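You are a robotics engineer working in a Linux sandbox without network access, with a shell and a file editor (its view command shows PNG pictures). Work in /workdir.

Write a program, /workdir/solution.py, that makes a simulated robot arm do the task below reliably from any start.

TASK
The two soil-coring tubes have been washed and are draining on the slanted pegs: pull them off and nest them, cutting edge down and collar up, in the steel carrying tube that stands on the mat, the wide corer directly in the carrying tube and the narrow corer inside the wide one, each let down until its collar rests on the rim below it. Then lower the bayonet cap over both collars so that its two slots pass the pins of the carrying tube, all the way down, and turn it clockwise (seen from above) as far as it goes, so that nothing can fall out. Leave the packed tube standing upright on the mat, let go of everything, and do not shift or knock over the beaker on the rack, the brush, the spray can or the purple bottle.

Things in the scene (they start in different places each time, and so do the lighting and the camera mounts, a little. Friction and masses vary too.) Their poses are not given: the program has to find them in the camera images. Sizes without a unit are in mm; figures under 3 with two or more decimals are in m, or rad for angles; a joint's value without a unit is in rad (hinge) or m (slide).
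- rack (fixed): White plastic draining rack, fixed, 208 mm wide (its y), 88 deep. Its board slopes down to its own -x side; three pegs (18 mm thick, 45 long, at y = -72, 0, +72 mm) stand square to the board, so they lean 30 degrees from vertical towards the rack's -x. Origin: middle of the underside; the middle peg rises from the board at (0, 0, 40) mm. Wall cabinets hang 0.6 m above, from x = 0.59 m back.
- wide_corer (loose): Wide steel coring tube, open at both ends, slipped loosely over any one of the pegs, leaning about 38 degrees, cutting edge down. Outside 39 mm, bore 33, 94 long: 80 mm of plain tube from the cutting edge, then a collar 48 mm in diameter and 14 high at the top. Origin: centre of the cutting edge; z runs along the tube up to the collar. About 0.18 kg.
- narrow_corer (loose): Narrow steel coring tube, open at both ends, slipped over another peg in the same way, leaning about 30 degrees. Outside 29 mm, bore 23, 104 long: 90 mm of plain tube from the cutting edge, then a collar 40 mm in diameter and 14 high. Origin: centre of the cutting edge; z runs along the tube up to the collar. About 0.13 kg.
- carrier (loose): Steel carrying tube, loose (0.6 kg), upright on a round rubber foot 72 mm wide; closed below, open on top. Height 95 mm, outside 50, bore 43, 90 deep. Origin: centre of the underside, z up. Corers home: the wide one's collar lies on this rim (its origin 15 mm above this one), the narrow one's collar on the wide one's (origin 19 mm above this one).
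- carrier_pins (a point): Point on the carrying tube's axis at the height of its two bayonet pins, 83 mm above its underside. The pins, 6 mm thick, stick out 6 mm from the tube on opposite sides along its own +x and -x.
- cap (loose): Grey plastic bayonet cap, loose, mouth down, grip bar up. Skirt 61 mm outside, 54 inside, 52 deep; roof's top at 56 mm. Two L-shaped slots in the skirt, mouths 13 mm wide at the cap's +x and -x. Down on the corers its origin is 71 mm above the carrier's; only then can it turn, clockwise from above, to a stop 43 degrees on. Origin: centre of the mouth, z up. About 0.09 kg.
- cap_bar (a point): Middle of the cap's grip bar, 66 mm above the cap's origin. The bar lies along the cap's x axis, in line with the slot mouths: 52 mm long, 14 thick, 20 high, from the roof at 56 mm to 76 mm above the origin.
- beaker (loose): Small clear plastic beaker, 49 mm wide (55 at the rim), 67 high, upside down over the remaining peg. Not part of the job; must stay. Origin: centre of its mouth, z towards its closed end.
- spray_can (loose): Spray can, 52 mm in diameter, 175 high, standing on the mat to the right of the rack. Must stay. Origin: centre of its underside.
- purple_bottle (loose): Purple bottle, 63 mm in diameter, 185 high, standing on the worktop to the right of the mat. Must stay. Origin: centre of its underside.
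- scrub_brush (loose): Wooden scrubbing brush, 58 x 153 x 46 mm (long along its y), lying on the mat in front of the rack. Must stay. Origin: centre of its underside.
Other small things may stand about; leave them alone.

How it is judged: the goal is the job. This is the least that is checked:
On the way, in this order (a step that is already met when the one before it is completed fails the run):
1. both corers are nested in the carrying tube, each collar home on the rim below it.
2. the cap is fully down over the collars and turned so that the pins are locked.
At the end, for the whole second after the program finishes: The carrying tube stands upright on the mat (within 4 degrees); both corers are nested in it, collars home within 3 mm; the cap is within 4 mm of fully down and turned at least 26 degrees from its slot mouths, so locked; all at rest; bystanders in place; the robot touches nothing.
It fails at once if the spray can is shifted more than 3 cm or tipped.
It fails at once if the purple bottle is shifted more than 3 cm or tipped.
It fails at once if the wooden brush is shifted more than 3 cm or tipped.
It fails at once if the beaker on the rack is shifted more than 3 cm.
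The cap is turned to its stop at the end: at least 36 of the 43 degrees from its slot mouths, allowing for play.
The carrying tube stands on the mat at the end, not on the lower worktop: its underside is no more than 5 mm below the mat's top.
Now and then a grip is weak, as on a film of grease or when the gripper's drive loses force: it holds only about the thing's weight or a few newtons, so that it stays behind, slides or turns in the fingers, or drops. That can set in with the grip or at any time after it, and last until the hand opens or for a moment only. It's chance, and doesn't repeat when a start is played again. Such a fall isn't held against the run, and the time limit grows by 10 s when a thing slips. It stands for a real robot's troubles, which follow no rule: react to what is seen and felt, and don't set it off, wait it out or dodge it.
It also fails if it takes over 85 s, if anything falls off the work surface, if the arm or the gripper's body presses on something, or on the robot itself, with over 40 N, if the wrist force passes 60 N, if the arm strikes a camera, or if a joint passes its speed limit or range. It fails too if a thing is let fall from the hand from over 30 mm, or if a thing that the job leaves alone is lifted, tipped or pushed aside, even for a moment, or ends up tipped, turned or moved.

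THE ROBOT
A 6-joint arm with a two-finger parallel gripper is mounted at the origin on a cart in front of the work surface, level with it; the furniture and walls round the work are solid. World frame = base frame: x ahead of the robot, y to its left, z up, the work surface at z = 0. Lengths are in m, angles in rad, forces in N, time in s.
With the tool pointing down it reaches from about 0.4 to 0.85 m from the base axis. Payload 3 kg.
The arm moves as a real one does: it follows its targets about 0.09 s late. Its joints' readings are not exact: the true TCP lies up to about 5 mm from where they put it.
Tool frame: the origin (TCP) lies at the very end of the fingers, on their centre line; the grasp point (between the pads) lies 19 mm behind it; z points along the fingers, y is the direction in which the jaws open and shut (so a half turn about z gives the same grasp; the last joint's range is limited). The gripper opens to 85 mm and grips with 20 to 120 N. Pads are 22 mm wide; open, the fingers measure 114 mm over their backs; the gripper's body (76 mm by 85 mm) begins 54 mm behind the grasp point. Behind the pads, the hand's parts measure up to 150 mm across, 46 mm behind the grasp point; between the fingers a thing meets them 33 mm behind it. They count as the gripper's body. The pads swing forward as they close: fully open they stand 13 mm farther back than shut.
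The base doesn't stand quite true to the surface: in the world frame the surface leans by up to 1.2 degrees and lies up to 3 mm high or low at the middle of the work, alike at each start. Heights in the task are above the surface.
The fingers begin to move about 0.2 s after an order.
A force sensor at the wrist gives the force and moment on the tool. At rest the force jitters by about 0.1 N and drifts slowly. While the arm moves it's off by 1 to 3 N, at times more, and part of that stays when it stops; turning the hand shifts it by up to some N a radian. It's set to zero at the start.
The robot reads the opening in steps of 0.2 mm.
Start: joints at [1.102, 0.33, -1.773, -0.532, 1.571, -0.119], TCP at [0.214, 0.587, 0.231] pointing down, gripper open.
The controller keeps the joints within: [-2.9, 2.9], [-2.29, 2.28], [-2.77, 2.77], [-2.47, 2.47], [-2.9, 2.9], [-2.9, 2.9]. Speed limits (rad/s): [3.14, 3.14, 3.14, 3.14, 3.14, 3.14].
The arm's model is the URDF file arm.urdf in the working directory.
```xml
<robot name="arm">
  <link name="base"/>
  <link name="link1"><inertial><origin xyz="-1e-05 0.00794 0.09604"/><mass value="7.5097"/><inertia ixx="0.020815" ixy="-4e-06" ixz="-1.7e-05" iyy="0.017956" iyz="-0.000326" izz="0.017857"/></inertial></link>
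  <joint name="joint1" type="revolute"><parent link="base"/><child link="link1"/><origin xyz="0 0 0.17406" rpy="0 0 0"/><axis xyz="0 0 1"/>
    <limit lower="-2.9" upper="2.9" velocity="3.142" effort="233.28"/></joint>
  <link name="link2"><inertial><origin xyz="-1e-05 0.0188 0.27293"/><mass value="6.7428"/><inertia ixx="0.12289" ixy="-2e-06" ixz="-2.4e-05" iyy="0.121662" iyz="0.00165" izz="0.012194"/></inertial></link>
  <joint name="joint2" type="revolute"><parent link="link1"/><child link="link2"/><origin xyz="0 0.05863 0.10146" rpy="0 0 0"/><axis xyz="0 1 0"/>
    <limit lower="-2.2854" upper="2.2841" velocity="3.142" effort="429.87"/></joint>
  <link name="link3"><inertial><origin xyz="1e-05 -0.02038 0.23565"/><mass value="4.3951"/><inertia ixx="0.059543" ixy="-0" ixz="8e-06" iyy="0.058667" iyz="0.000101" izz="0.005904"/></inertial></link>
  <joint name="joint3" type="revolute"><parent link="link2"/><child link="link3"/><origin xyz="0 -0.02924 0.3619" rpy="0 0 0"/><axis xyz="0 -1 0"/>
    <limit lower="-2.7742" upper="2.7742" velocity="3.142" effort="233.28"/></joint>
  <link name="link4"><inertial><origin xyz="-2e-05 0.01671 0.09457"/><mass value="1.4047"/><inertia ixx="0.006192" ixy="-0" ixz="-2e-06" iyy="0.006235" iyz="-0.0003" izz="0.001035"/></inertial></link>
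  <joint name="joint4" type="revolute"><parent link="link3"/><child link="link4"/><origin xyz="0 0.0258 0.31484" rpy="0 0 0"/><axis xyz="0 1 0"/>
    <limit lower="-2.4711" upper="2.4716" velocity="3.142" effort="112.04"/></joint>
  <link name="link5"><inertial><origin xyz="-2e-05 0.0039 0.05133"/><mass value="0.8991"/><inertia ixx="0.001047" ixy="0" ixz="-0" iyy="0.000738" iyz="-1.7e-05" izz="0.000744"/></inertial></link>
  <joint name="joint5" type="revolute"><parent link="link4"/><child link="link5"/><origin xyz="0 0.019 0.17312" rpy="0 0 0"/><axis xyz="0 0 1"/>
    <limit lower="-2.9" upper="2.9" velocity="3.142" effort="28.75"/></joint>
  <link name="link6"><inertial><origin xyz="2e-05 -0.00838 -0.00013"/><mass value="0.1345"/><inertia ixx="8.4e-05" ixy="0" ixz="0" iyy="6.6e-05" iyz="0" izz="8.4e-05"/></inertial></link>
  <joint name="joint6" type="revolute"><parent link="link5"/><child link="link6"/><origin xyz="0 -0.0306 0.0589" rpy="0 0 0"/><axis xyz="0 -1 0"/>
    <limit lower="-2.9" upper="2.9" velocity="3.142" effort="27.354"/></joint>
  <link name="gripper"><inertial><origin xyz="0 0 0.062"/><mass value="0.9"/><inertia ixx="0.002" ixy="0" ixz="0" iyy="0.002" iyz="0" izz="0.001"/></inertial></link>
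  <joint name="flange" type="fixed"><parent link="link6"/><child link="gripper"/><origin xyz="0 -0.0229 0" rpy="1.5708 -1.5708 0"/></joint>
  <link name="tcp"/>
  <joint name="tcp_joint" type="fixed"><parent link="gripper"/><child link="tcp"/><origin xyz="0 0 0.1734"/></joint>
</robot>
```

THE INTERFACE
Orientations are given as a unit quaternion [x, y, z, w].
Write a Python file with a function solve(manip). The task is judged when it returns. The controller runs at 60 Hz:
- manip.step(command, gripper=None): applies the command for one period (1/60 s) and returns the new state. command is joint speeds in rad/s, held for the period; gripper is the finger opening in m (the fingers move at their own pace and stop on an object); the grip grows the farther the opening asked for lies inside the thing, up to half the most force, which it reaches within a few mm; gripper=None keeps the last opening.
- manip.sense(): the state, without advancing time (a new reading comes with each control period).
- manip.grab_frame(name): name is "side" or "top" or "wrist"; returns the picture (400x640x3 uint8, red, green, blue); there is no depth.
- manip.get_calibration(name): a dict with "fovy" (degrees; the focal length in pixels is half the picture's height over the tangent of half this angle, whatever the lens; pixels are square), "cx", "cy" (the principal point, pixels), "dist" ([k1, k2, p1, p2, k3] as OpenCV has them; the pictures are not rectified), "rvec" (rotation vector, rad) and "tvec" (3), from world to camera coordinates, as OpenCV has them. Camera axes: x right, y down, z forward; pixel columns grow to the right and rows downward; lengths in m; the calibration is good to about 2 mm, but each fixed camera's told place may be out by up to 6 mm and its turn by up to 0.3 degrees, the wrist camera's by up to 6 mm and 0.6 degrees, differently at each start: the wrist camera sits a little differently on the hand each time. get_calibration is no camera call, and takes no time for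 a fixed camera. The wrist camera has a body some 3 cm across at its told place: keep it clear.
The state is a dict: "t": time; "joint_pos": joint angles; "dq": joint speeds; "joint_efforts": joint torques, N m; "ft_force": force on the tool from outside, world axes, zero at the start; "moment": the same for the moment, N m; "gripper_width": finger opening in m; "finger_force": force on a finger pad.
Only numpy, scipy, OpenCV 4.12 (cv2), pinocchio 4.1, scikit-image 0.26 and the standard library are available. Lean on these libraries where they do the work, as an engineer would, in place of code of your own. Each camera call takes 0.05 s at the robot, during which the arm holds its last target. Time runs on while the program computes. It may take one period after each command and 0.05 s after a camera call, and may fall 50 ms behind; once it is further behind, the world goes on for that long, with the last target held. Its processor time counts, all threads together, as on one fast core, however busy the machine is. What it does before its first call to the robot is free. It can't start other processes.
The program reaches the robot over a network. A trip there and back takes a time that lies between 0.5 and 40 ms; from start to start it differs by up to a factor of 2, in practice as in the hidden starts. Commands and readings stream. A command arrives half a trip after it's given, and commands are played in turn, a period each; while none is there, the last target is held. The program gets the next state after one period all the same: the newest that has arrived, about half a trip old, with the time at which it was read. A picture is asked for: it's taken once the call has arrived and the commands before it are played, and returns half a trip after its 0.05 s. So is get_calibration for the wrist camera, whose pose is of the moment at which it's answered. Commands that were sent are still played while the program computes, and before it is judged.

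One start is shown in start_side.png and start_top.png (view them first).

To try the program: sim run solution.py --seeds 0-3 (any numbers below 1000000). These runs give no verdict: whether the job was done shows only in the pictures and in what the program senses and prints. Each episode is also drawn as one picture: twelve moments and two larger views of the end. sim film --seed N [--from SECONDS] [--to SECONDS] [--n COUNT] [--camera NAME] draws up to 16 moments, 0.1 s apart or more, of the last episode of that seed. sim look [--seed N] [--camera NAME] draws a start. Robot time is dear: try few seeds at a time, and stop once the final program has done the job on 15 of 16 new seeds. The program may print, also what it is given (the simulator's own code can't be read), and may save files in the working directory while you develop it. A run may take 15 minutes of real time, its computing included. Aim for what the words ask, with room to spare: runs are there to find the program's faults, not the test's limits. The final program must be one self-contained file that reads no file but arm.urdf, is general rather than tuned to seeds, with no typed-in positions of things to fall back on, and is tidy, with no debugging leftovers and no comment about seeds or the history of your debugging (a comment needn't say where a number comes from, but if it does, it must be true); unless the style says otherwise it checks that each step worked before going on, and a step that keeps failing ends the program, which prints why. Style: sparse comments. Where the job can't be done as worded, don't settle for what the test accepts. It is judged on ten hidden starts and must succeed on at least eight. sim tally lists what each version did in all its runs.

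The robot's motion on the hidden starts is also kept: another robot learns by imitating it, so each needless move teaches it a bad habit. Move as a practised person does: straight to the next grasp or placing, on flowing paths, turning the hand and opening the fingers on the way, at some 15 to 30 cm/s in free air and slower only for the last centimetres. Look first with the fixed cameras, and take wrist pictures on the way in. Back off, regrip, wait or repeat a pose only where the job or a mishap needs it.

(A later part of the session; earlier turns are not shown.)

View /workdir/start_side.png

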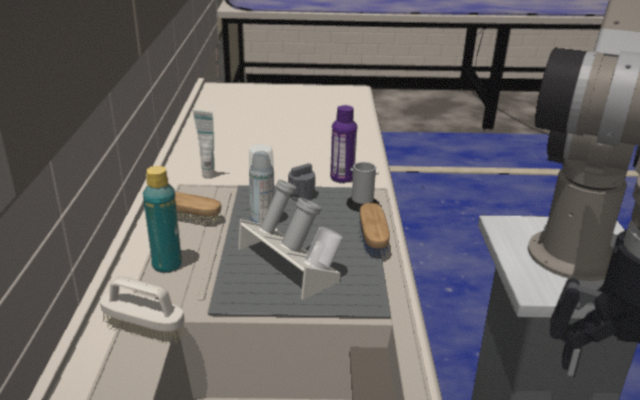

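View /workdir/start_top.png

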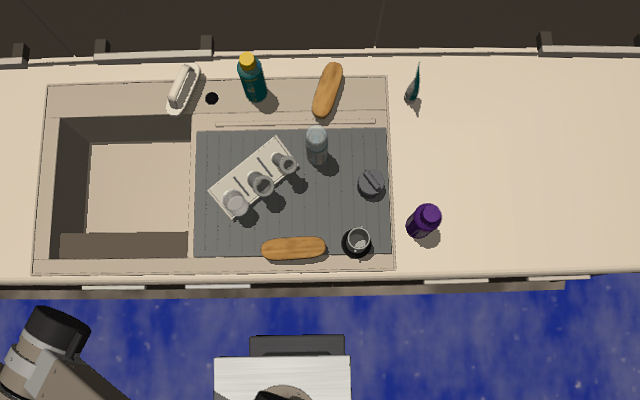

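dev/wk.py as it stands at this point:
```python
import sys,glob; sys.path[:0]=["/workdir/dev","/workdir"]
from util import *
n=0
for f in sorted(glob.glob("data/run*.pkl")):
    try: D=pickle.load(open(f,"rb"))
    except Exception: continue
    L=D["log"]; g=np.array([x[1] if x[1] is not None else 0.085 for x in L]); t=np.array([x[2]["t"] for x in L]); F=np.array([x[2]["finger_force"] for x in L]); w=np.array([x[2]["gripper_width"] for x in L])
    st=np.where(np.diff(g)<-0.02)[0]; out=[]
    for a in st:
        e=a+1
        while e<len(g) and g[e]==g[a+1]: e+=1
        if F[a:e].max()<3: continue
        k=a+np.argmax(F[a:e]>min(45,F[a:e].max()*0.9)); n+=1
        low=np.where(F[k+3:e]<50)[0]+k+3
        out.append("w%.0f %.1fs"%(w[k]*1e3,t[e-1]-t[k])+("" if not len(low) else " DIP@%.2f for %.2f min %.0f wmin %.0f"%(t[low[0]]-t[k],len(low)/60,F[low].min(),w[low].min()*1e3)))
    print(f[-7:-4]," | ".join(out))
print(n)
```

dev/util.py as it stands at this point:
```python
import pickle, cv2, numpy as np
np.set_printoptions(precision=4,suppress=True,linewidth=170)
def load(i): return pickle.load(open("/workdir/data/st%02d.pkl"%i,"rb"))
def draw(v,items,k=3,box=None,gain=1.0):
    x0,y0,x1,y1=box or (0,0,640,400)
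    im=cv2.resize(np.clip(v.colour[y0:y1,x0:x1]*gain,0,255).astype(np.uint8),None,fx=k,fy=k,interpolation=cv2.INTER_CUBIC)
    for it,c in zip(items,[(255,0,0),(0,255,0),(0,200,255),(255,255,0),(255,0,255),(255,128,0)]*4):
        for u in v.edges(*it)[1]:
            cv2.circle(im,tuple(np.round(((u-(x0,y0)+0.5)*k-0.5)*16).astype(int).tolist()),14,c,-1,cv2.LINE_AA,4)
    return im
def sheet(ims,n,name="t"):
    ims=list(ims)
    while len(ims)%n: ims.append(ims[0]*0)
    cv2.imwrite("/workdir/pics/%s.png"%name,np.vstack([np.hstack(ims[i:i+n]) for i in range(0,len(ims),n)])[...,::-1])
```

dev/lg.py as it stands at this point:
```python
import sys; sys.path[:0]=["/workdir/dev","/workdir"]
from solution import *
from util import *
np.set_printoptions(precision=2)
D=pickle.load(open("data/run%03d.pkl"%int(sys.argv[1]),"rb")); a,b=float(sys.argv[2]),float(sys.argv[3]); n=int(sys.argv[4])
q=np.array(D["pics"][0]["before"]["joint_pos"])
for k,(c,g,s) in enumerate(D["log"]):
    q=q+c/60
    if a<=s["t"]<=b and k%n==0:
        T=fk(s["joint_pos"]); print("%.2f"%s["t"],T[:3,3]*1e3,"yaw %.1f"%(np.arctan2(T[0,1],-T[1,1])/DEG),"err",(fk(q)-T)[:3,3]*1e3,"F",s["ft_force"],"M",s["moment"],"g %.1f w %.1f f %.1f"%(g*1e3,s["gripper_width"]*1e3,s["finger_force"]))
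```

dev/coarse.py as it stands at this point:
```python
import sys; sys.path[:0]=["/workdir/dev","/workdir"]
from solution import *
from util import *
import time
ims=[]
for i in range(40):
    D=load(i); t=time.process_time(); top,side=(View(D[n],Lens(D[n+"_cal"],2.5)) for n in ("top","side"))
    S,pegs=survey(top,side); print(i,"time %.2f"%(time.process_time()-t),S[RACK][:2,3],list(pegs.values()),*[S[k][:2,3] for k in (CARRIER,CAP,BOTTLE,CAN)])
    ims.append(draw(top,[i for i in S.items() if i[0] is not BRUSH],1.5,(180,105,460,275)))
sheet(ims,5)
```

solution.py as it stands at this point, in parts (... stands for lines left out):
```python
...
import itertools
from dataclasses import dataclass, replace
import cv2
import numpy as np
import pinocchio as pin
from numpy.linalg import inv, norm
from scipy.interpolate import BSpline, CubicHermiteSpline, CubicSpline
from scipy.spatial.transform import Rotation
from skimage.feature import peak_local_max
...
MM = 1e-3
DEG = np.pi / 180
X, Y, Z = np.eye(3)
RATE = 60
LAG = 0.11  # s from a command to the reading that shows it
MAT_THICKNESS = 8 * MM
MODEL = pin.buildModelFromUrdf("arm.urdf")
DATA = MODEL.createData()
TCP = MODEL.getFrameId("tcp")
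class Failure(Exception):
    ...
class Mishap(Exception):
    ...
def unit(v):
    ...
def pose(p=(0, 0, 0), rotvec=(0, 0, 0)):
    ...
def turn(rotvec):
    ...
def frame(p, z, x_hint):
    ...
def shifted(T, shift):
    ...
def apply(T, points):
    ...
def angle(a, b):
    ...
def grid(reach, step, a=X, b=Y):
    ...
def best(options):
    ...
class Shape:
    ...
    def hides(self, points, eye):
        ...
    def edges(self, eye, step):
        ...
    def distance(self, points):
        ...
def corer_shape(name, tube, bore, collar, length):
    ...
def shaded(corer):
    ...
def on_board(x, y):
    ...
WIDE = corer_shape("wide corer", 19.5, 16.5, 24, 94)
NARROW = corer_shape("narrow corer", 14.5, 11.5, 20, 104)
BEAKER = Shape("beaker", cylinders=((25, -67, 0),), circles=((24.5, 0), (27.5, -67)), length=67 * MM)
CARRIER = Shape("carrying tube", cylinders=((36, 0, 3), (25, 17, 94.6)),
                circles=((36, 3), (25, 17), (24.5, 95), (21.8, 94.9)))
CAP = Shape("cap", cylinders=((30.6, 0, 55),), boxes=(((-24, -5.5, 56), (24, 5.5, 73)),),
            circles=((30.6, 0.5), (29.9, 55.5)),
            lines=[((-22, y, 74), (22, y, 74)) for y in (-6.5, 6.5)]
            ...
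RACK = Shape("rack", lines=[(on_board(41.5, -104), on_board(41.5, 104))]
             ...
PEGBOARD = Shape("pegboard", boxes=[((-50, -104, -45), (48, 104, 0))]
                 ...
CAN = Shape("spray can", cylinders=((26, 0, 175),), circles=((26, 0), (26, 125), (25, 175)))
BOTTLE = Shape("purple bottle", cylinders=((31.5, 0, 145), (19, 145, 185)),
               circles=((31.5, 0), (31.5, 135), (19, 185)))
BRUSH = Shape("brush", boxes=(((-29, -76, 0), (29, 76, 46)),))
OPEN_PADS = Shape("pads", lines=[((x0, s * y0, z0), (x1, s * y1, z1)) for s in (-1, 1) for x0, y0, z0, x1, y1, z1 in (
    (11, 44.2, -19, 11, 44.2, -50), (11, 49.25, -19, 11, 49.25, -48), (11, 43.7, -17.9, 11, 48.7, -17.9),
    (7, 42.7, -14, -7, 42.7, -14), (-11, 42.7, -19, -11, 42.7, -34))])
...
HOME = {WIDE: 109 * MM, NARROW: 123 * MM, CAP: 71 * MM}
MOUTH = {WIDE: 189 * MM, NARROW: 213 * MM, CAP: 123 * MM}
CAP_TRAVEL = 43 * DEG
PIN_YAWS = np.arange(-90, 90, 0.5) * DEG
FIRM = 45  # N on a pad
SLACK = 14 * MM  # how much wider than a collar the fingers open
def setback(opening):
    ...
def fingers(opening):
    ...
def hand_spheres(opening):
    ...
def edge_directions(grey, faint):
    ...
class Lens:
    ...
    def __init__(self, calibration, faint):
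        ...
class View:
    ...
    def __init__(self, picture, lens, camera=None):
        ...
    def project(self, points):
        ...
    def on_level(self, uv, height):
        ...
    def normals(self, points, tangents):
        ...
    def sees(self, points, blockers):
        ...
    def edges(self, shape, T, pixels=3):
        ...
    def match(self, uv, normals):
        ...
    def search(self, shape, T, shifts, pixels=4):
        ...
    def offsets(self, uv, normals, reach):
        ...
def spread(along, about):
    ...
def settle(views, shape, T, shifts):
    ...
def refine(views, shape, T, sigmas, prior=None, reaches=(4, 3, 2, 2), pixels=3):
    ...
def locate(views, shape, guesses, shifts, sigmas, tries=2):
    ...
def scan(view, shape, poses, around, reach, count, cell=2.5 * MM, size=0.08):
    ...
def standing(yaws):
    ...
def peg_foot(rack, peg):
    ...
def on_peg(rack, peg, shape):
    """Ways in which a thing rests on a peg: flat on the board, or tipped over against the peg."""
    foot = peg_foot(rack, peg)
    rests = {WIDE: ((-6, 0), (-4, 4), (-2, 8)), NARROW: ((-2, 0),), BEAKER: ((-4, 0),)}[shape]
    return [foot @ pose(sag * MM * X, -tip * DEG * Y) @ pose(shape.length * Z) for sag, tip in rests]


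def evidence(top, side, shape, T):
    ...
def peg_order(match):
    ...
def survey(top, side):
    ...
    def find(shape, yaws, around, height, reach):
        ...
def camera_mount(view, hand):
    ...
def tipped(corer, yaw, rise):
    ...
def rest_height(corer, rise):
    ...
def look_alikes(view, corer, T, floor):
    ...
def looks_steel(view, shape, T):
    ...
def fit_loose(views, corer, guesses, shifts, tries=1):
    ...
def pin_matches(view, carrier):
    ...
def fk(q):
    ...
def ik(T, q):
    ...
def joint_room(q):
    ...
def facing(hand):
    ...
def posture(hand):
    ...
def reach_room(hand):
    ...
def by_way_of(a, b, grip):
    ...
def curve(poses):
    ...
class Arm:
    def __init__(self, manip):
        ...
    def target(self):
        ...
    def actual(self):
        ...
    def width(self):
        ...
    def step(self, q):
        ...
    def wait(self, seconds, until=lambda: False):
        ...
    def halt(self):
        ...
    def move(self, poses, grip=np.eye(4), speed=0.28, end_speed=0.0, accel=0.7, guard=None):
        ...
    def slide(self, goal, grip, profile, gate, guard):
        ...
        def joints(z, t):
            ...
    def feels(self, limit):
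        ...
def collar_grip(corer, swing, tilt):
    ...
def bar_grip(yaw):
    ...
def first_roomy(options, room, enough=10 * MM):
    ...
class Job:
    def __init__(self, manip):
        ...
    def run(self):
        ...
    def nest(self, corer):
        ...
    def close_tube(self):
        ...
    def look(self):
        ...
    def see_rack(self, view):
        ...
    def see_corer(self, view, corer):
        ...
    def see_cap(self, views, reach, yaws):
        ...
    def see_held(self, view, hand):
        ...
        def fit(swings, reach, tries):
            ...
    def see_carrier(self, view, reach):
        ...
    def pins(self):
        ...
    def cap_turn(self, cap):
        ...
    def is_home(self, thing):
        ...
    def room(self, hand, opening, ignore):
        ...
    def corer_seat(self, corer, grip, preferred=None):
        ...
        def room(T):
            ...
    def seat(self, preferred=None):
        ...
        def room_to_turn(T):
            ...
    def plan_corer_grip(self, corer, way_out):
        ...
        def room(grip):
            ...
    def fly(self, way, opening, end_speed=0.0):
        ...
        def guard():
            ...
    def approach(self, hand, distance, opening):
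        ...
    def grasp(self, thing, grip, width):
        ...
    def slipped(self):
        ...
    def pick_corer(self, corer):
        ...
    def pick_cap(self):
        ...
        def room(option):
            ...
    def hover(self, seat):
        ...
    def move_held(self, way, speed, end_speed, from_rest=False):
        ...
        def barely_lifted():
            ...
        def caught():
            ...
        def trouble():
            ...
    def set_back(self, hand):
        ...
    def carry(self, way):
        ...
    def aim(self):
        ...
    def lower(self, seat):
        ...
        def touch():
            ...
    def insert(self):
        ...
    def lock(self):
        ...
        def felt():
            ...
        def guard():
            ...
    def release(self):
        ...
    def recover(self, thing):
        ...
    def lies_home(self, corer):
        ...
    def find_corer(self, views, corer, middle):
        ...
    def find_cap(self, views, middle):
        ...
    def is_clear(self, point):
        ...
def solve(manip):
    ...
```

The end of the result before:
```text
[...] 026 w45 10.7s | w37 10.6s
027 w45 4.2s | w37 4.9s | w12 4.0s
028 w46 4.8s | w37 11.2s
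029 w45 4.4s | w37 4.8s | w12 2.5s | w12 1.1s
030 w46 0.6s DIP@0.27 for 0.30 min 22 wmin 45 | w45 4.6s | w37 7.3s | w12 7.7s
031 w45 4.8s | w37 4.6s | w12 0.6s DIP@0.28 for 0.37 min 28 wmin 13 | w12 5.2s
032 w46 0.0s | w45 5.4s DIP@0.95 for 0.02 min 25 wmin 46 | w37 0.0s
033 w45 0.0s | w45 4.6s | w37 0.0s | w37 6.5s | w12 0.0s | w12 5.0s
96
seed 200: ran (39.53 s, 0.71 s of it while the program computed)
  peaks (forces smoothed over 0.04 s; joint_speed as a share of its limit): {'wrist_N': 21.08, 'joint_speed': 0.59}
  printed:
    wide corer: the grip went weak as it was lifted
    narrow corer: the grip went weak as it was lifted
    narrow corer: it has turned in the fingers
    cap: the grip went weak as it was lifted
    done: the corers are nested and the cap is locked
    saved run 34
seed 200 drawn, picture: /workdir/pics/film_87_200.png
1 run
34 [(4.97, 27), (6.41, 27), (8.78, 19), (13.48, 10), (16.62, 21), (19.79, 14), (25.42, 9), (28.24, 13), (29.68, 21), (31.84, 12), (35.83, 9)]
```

```bash
cd /workdir && python dev/wk.py | tail -2; python - <<'E'
import sys; sys.path[:0]=["/workdir/dev","/workdir"]
from util import *
from solution import *
D=pickle.load(open("data/run034.pkl","rb"))
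for n in D["notes"]:
    if "narrow" in n["shape"]: print(n["pic"],round(D["pics"][n["pic"]]["after"]["t"],2),round(n["share"],2),pin.log6(inv(n["guess"])@n["T"]).vector/np.r_[[MM]*3,[DEG]*3],n["width"])
E
python dev/lg.py 34 19.5 22.4 5 | cut -c1-150
```

```text
034 w46 0.0s | w45 4.7s | w38 0.0s | w37 5.6s | w12 0.0s | w12 5.1s
102
6 15.57 0.8 [ 2.0052 -1.8915 -2.8988  0.8665  0.5334  0.    ] 0.05394
7 18.24 0.45 [-2.4215 -1.606  -1.8118  0.7795  1.0475 -0.0001] 0.05394
8 22.4 0.46 [ 2.2412 -0.7138  0.8057  0.9719 -0.2707 -0.0003] 0.036714000000000004
8 22.4 0.85 [-3.5887  0.2403 -1.5065 -0.0625 -6.8047 -0.0057] 0.036714000000000004
9 23.25 0.85 [ 0.5809 -0.0961  0.3789 -0.0026 -0.5379  0.    ] 0.036714000000000004
19.54 [468.7  109.32 125.85] yaw 38.2 err [-0.19  0.16 -0.79] F [ 0.05  0.13 -0.33] M [-0.06  0.07  0.01] g 28.0 w 53.9 f 0.0
19.62 [468.82 109.41 125.44] yaw 38.2 err [-0.31  0.07 -0.38] F [-0.23  0.31 -0.12] M [-0.07  0.08 -0.  ] g 28.0 w 53.9 f 0.0
19.71 [468.88 109.45 125.48] yaw 38.2 err [-0.37  0.03 -0.42] F [-0.09  0.28 -0.07] M [-0.06  0.08  0.01] g 28.0 w 49.2 f 0.0
19.79 [468.97 109.41 125.6 ] yaw 38.2 err [-0.47  0.07 -0.54] F [-5.97 -4.23 12.38] M [-0.57  0.89  0.06] g 28.0 w 37.4 f 45.0
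19.88 [469.12 109.39 125.79] yaw 38.2 err [-1.27 -0.4   0.8 ] F [-4.73 -2.03  8.68] M [-0.2   0.84  0.12] g 28.0 w 36.9 f 59.1
19.96 [469.12 109.39 125.81] yaw 38.2 err [-3.21 -1.87  5.35] F [-3.71 -1.61  7.04] M [-0.17  0.75  0.1 ] g 28.0 w 36.9 f 59.0
20.04 [467.49 109.35 127.91] yaw 38.2 err [-4.82 -4.28 10.86] F [ 0.45  0.55 -2.2 ] M [-0.07  0.06  0.  ] g 28.0 w 36.7 f 60.1
20.12 [464.31 108.94 133.57] yaw 38.1 err [-6.19 -7.3  15.85] F [ 1.68 -1.6  -2.36] M [-0.51 -0.39 -0.19] g 28.0 w 36.7 f 60.1
20.21 [460.52 106.39 142.67] yaw 38.2 err [-8.24 -9.15 20.45] F [ 1.51 -2.05 -2.33] M [-0.58 -0.19 -0.17] g 28.0 w 36.7 f 60.1
20.29 [455.44 102.48 154.66] yaw 38.3 err [ -9.76 -10.22  25.32] F [ 1.02 -1.02 -3.33] M [-0.52 -0.02 -0.13] g 28.0 w 36.7 f 60.1
20.38 [449.19  97.61 169.58] yaw 38.3 err [-7.78 -8.58 27.02] F [ 0.69  0.05 -1.57] M [-0.05  0.05  0.  ] g 28.0 w 36.7 f 60.3
20.46 [440.84  93.75 183.17] yaw 38.3 err [-1.56 -6.32 27.2 ] F [-1.75  1.3  -0.61] M [-0.12  0.24  0.02] g 28.0 w 36.7 f 60.3
20.54 [437.09  91.39 197.45] yaw 38.3 err [ 1.3  -4.72 23.42] F [-0.66 -0.53 -1.02] M [-0.12  0.15  0.  ] g 28.0 w 36.7 f 60.3
20.62 [435.64  90.13 209.67] yaw 38.3 err [ 3.48 -7.14 18.71] F [-0.74  0.33 -0.43] M [-0.09  0.13  0.  ] g 28.0 w 36.7 f 60.3
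20.71 [435.54  88.36 218.72] yaw 38.6 err [  6.34 -14.34  16.11] F [-0.85  0.51 -1.96] M [-0.07  0.15  0.01] g 28.0 w 36.7 f 60.3
20.79 [437.36  83.55 225.87] yaw 39.5 err [  8.98 -22.8   14.12] F [-1.22  0.47 -1.41] M [0.   0.14 0.02] g 28.0 w 36.7 f 60.3
20.88 [441.11  72.71 231.6 ] yaw 41.1 err [ 11.14 -28.91  12.48] F [-0.45 -0.76 -0.77] M [-0.04  0.13  0.01] g 28.0 w 36.7 f 60.3
20.96 [446.48  57.95 237.34] yaw 43.3 err [ 12.65 -33.49   9.83] F [-0.64 -0.07 -2.26] M [-0.03  0.12  0.01] g 28.0 w 36.7 f 60.3
21.04 [453.45  40.08 243.2 ] yaw 46.0 err [ 12.74 -35.24   6.11] F [-2.96 -0.77 -0.87] M [-0.03  0.08 -0.  ] g 28.0 w 36.7 f 60.3
21.12 [460.55  20.88 246.19] yaw 48.9 err [ 12.8  -35.73   4.62] F [ 0.22 -0.55 -1.18] M [-0.02  0.06 -0.01] g 28.0 w 36.7 f 60.3
21.21 [467.82   1.37 248.11] yaw 51.9 err [ 12.74 -35.92   3.74] F [ 0.93  0.42 -0.53] M [0.01 0.03 0.01] g 28.0 w 36.7 f 60.3
21.29 [475.18 -18.21 249.4 ] yaw 54.9 err [ 12.65 -36.06   3.14] F [-0.32  0.94 -1.1 ] M [ 0.04  0.02 -0.01] g 28.0 w 36.7 f 60.3
21.38 [482.6  -37.83 250.29] yaw 58.0 err [ 12.52 -36.18   2.8 ] F [-0.85 -0.24 -1.77] M [ 0.07  0.01 -0.  ] g 28.0 w 36.7 f 60.3
21.46 [490.05 -57.46 250.92] yaw 61.1 err [ 12.38 -36.3    2.63] F [-0.14  0.47 -1.17] M [ 0.1  -0.01 -0.  ] g 28.0 w 36.7 f 60.3
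21.54 [497.33 -77.06 251.22] yaw 64.2 err [ 12.44 -36.46   2.66] F [-0.06  0.94 -1.  ] M [ 0.14 -0.03 -0.  ] g 28.0 w 36.7 f 60.4
21.62 [503.41 -96.35 250.12] yaw 67.3 err [ 13.62 -36.68   3.9 ] F [ 0.48  0.3  -0.09] M [ 0.17 -0.03 -0.02] g 28.0 w 36.7 f 60.4
21.71 [ 510.39 -115.74  249.73] yaw 70.3 err [ 13.07 -34.54   4.15] F [ 0.08 -0.68 -1.76] M [ 0.19 -0.07 -0.01] g 28.0 w 36.7 f 60.4
21.79 [ 517.53 -134.08  249.86] yaw 73.1 err [ 11.14 -30.16   3.58] F [-0.02 -1.21 -2.37] M [ 0.2  -0.08 -0.  ] g 28.0 w 36.7 f 60.4
21.88 [ 523.49 -149.65  249.51] yaw 75.4 err [  9.16 -25.24   3.16] F [ 0.2  -1.65 -1.64] M [ 0.22 -0.08 -0.01] g 28.0 w 36.7 f 60.4
21.96 [ 528.24 -162.05  248.88] yaw 77.2 err [  7.14 -20.14   2.62] F [-0.42 -0.43 -1.52] M [ 0.24 -0.08 -0.  ] g 28.0 w 36.7 f 60.4
22.04 [ 531.72 -171.15  247.91] yaw 78.6 err [  4.95 -14.56   1.55] F [-0.02 -0.39 -0.62] M [ 0.26 -0.07 -0.01] g 28.0 w 36.7 f 60.4
22.12 [ 534.15 -177.4   246.91] yaw 79.4 err [ 2.46 -8.32 -2.15] F [-0.19 -0.54 -1.66] M [ 0.26 -0.08 -0.  ] g 28.0 w 36.7 f 60.4
22.21 [ 536.12 -181.04  245.71] yaw 79.6 err [ 0.4  -4.68 -8.32] F [ 0.09 -0.48 -0.81] M [ 0.3  -0.04 -0.02] g 28.0 w 36.7 f 60.4
22.29 [ 538.95 -183.67  243.84] yaw 79.6 err [ -2.5   -2.05 -11.36] F [ 0.88 -0.97  0.35] M [ 0.26 -0.1   0.  ] g 28.0 w 36.7 f 60.4
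```

```bash
cd /workdir && cat > dev/rg.py <<'E'
import sys; sys.path[:0]=["/workdir/dev","/workdir"]
from util import *
from solution import *
D=pickle.load(open("data/run034.pkl","rb")); L=Lens(D["cal"]["wrist"],1.2); ims=[]
for i in (6,7):
    rack,n=[n for n in D["notes"] if n["pic"]==i]; v=View(D["pics"][i]["pic"],L,n["camera"]); print(rack["share"])
    v.blockers=[(fingers(0.054),fk(np.array(D["pics"][i]["after"]["joint_pos"])))]
    foot=n["guess"]@pose(-NARROW.length*Z)
    G=[foot@pose(u*MM*Z,-a*DEG*Y)@pose(NARROW.length*Z) for u in (0,5,10,15) for a in (-6,-3,0,3,6)]
    T,s=locate([v],NARROW,G,grid(7*MM,0.7*MM,*foot[:3,:2].T),spread((5,5,5),(4,4,0)),4)
    print(s,pin.log6(inv(n["guess"])@T).vector/np.r_[[MM]*3,[DEG]*3])
    ims+=[draw(v,[(NARROW,n["T"])],3,(200,80,440,320),1.3),draw(v,[(NARROW,T)],3,(200,80,440,320),1.3)]
sheet(ims,2)
E
python dev/rg.py
```

View /workdir/pics/t.png

```text
0.8036529680365296
0.7912087912087912 [ 1.9295 -1.8761 -2.9968  0.8711  0.5393 -0.    ]
0.7577092511013216
0.8894472361809045 [-5.5661 -1.2422 -2.0183  0.3095 -6.3489  0.0085]
```

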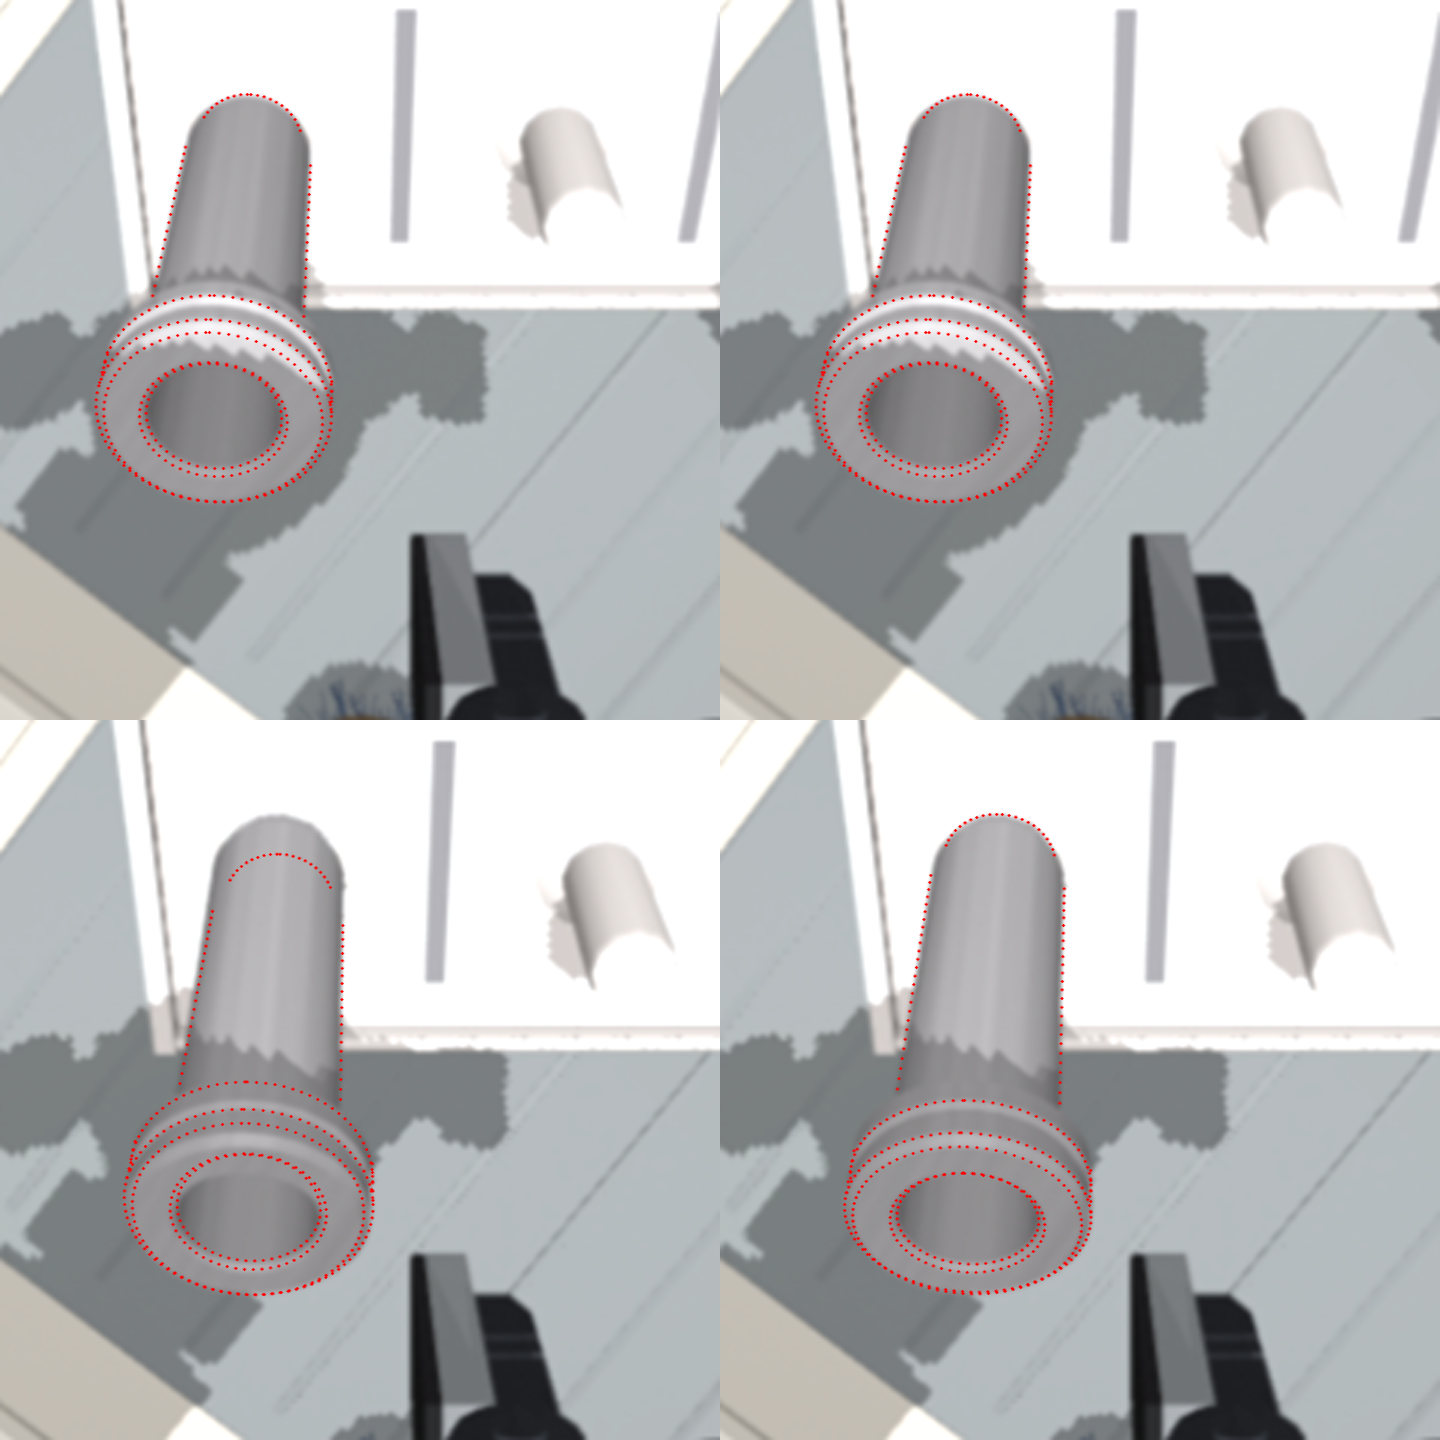

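```bash
cd /workdir && python - <<'E'
s=open("solution.py").read()
def rep(a,b):
    global s
    assert s.count(a)==1,(s.count(a),a)
    s=s.replace(a,b)
rep("{WIDE: ((-6, 0), (-4, 4), (-2, 8)), NARROW: ((-2, 0),), BEAKER: ((-4, 0),)}[shape]","{WIDE: ((-6, 0), (-4, 4), (-2, 8), (1, 13)), NARROW: ((-2, 0), (0, 3), (2, 6)), BEAKER: ((-4, 0),)}[shape]")
open("solution.py","w").write(s)
E
awk 'length>120{print FILENAME": "FNR": "length}' solution.py; python dev/coarse.py > /tmp/new.txt; diff <(cut -d' ' -f4- /tmp/old.txt) <(cut -d' ' -f4- /tmp/new.txt) && md5sum solution.py && sim run solution.py --seeds 300-303
```

```text
9c61dc72215505d6265ac99b2f6e9973  solution.py
seed 300: ran (27.52 s, 0.46 s of it while the program computed)
  peaks (forces smoothed over 0.04 s; joint_speed as a share of its limit): {'wrist_N': 13.77, 'joint_speed': 0.48}
  printed:
    done: the corers are nested and the cap is locked
seed 301: ran (28.66 s, 0.48 s of it while the program computed)
  peaks (forces smoothed over 0.04 s; joint_speed as a share of its limit): {'wrist_N': 11.99, 'joint_speed': 0.59}
  printed:
    done: the corers are nested and the cap is locked
seed 302: ran (30.46 s, 0.44 s of it while the program computed)
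  peaks (forces smoothed over 0.04 s; joint_speed as a share of its limit): {'wrist_N': 13.98, 'joint_speed': 0.59}
  printed:
    cap: the grip went weak as it was lifted
    done: the corers are nested and the cap is locked
seed 303: ran (27.19 s, 0.46 s of it while the program computed)
  peaks (forces smoothed over 0.04 s; joint_speed as a share of its limit): {'wrist_N': 15.78, 'joint_speed': 0.56}
  printed:
    done: the corers are nested and the cap is locked
seed 300 drawn, picture: /workdir/pics/film_91_300.png
seed 301 drawn, picture: /workdir/pics/film_91_301.png
seed 302 drawn, picture: /workdir/pics/film_91_302.png
seed 303 drawn, picture: /workdir/pics/film_91_303.png
4 run
```

```bash
cd /workdir && sim run solution.py --seeds 304-307
```

```text
seed 304: ran (28.92 s, 0.4 s of it while the program computed)
  peaks (forces smoothed over 0.04 s; joint_speed as a share of its limit): {'wrist_N': 14.58, 'joint_speed': 0.59}
  printed:
    done: the corers are nested and the cap is locked
seed 305: ran (27.91 s, 0.47 s of it while the program computed)
  peaks (forces smoothed over 0.04 s; joint_speed as a share of its limit): {'wrist_N': 14.24, 'joint_speed': 0.59}
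  printed:
    done: the corers are nested and the cap is locked
seed 306: ran (27.45 s, 0.41 s of it while the program computed)
  peaks (forces smoothed over 0.04 s; joint_speed as a share of its limit): {'wrist_N': 14.92, 'joint_speed': 0.59}
  printed:
    done: the corers are nested and the cap is locked
seed 307: ran (27.47 s, 0.43 s of it while the program computed)
  peaks (forces smoothed over 0.04 s; joint_speed as a share of its limit): {'wrist_N': 15.62, 'joint_speed': 0.59}
  printed:
    done: the corers are nested and the cap is locked
seed 304 drawn, picture: /workdir/pics/film_95_304.png
seed 305 drawn, picture: /workdir/pics/film_95_305.png
seed 306 drawn, picture: /workdir/pics/film_95_306.png
seed 307 drawn, picture: /workdir/pics/film_95_307.png
4 run
```

```bash
cd /workdir && sim run solution.py --seeds 308-311
```

```text
seed 308: ran (27.08 s, 0.45 s of it while the program computed)
  peaks (forces smoothed over 0.04 s; joint_speed as a share of its limit): {'wrist_N': 20.47, 'joint_speed': 0.59}
  printed:
    done: the corers are nested and the cap is locked
seed 309: ran (27.66 s, 0.38 s of it while the program computed)
  peaks (forces smoothed over 0.04 s; joint_speed as a share of its limit): {'wrist_N': 14.38, 'joint_speed': 0.59}
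  printed:
    done: the corers are nested and the cap is locked
seed 310: ran (28.72 s, 0.41 s of it while the program computed)
  peaks (forces smoothed over 0.04 s; joint_speed as a share of its limit): {'wrist_N': 13.98, 'joint_speed': 0.41}
  printed:
    done: the corers are nested and the cap is locked
seed 311: ran (31.61 s, 0.4 s of it while the program computed)
  peaks (forces smoothed over 0.04 s; joint_speed as a share of its limit): {'wrist_N': 14.53, 'joint_speed': 0.53}
  printed:
    wide corer: it caught 3 mm short of home
    done: the corers are nested and the cap is locked
seed 308 drawn, picture: /workdir/pics/film_99_308.png
seed 309 drawn, picture: /workdir/pics/film_99_309.png
seed 310 drawn, picture: /workdir/pics/film_99_310.png
seed 311 drawn, picture: /workdir/pics/film_99_311.png
4 run
```

```bash
cd /workdir && sim film --seed 311 --from 7 --to 14.5 --n 16 --camera wrist; sim run solution.py --seeds 312-315
```

```text
picture: /workdir/pics/part_3_311.png
seed 312: ran (28.13 s, 0.38 s of it while the program computed)
  peaks (forces smoothed over 0.04 s; joint_speed as a share of its limit): {'wrist_N': 14.84, 'joint_speed': 0.59}
  printed:
    done: the corers are nested and the cap is locked
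seed 313: ran (28.42 s, 0.38 s of it while the program computed)
  peaks (forces smoothed over 0.04 s; joint_speed as a share of its limit): {'wrist_N': 14.33, 'joint_speed': 0.59}
  printed:
    done: the corers are nested and the cap is locked
seed 314: ran (27.22 s, 0.38 s of it while the program computed)
  peaks (forces smoothed over 0.04 s; joint_speed as a share of its limit): {'wrist_N': 12.14, 'joint_speed': 0.59}
  printed:
    done: the corers are nested and the cap is locked
seed 315: ran (30.88 s, 0.38 s of it while the program computed)
  peaks (forces smoothed over 0.04 s; joint_speed as a share of its limit): {'wrist_N': 13.53, 'joint_speed': 0.59}
  printed:
    cap: the grip went weak as it was lifted
    done: the corers are nested and the cap is locked
seed 312 drawn, picture: /workdir/pics/film_103_312.png
seed 313 drawn, picture: /workdir/pics/film_103_313.png
seed 314 drawn, picture: /workdir/pics/film_103_314.png
seed 315 drawn, picture: /workdir/pics/film_103_315.png
4 run
```

```bash
cd /workdir && python - <<'E'
import cv2,glob,numpy as np
fs=sorted((f for f in glob.glob("pics/film_*_3??.png")),key=lambda f:f[-7:])
t=[]
for f in fs:
    im=cv2.imread(f); a=cv2.resize(im[450:675,900:1200][30:190,40:240],(400,320)); b=cv2.resize(im[675:,100:500][80:400],(400,320))
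    x=np.hstack([a,b]); cv2.putText(x,f[-7:-4],(5,25),0,0.9,(0,0,255),2); t.append(cv2.resize(x,(500,200),interpolation=cv2.INTER_AREA))
cv2.imwrite("pics/t.png",np.vstack([np.hstack(t[i:i+4]) for i in range(0,16,4)]))
E
sim tally; md5sum solution.py; sim film --seed 309 --from 24 --to 27.6 --n 4 --camera side
```

View /workdir/pics/t.png

View /workdir/pics/part_3_311.png

```text
versions 1-4: 42 runs
version 5, dev/explore.py: 2 runs, on seeds 4-5; peak wrist force 2 N, highest fall 0 mm, largest shift of a thing to be left alone 0 mm
version 6, dev/run.py: 6 runs, on seeds 0-1; peak wrist force 17 N, highest fall 0 mm, largest shift of a thing to be left alone 0 mm
version 7, dev/run.py: 11 runs, on seeds 0-7,103; peak wrist force 22 N, highest fall 0 mm, largest shift of a thing to be left alone 0 mm
version 8, dev/drop.py: 12 runs, on seeds 8-14,16,18; peak wrist force 30 N, highest fall 117 mm, largest shift of a thing to be left alone 46 mm
version 9, dev/jam.py: 1 runs, on seeds 15; peak wrist force 19 N, highest fall 0 mm, largest shift of a thing to be left alone 0 mm
version 10, dev/jam.py: 1 runs, on seeds 17; peak wrist force 20 N, highest fall 0 mm, largest shift of a thing to be left alone 0 mm
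version 11, dev/jam.py: 1 runs, on seeds 17; peak wrist force 20 N, highest fall 0 mm, largest shift of a thing to be left alone 0 mm
version 12, solution.py: 4 runs, on seeds 100-103; peak wrist force 19 N, highest fall 0 mm, largest shift of a thing to be left alone 0 mm
version 13, solution.py: 4 runs, on seeds 200-203; peak wrist force 62 N, highest fall 0 mm, largest shift of a thing to be left alone 0 mm
version 14, dev/weak.py: 2 runs, on seeds 200,202; peak wrist force 64 N, highest fall 1 mm, largest shift of a thing to be left alone 0 mm
version 15, dev/weak.py: 1 runs, on seeds 200; peak wrist force 21 N, highest fall 1 mm, largest shift of a thing to be left alone 0 mm
version 16, solution.py as it stands: 16 runs, on seeds 300-315; peak wrist force 20 N, highest fall 0 mm, largest shift of a thing to be left alone 0 mm
9c61dc72215505d6265ac99b2f6e9973  solution.py
picture: /workdir/pics/part_4_309.png
```

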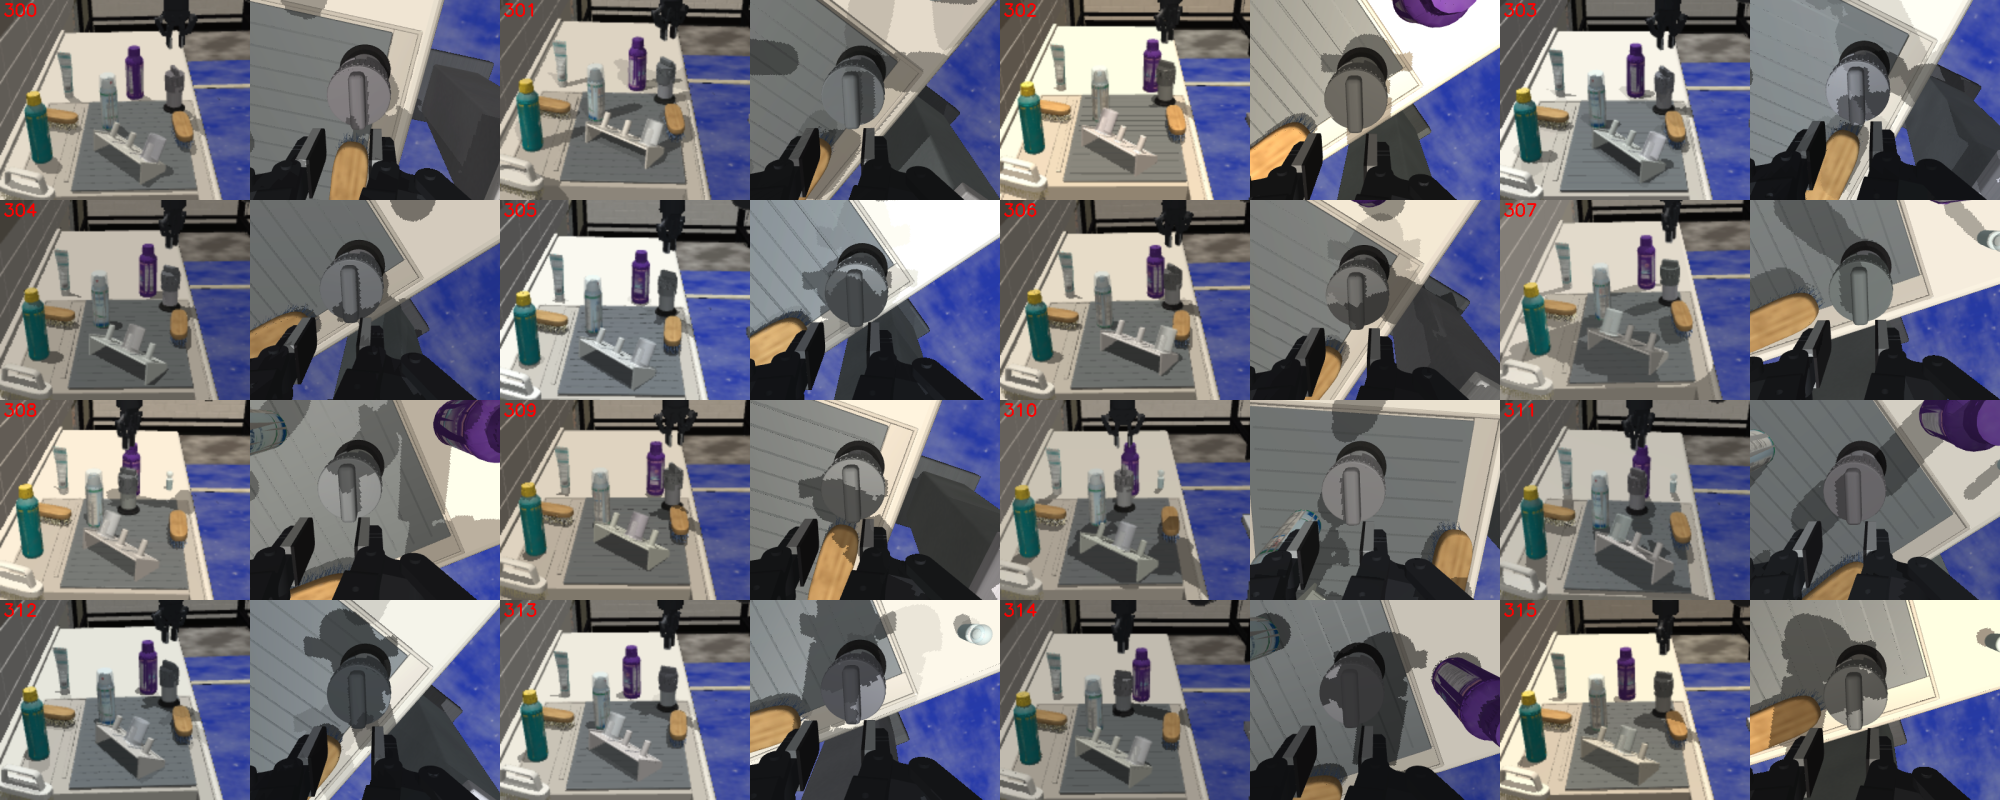

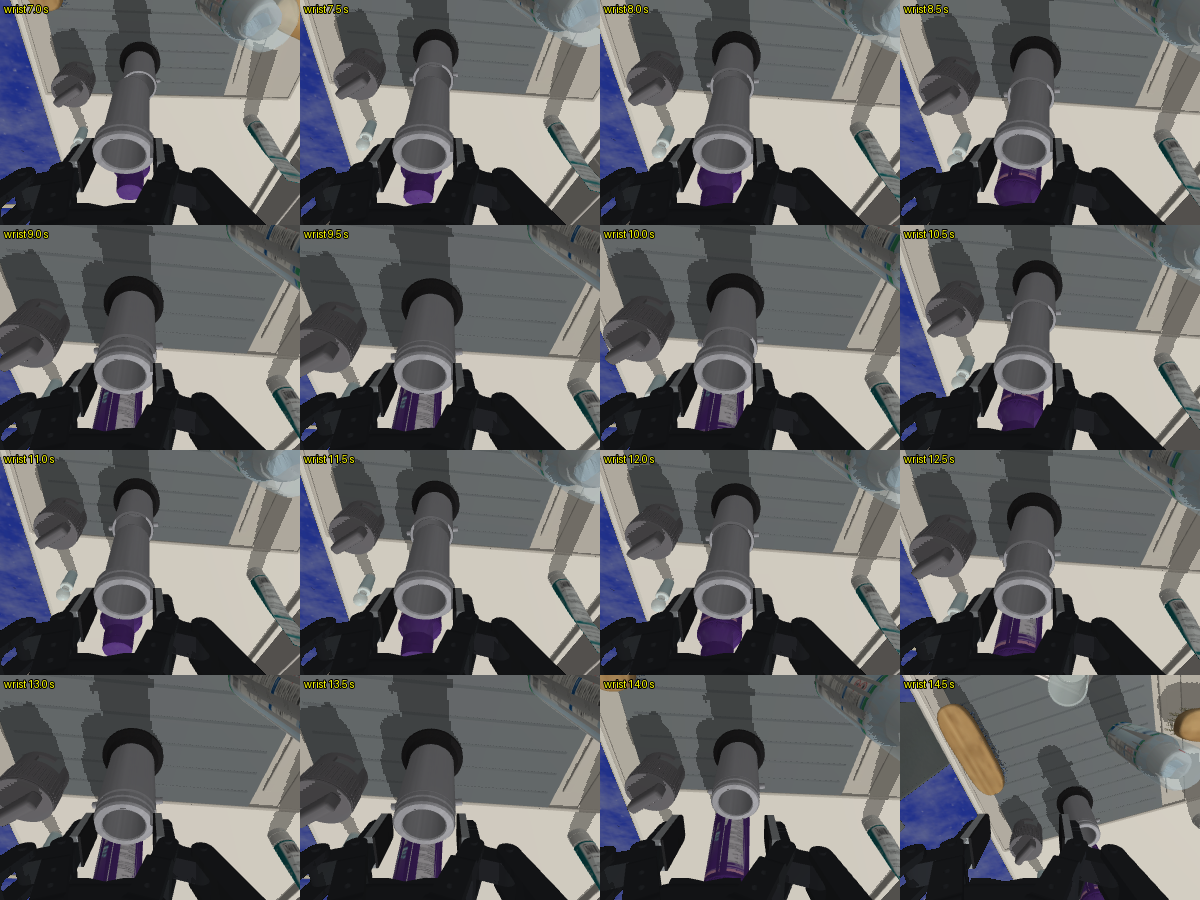

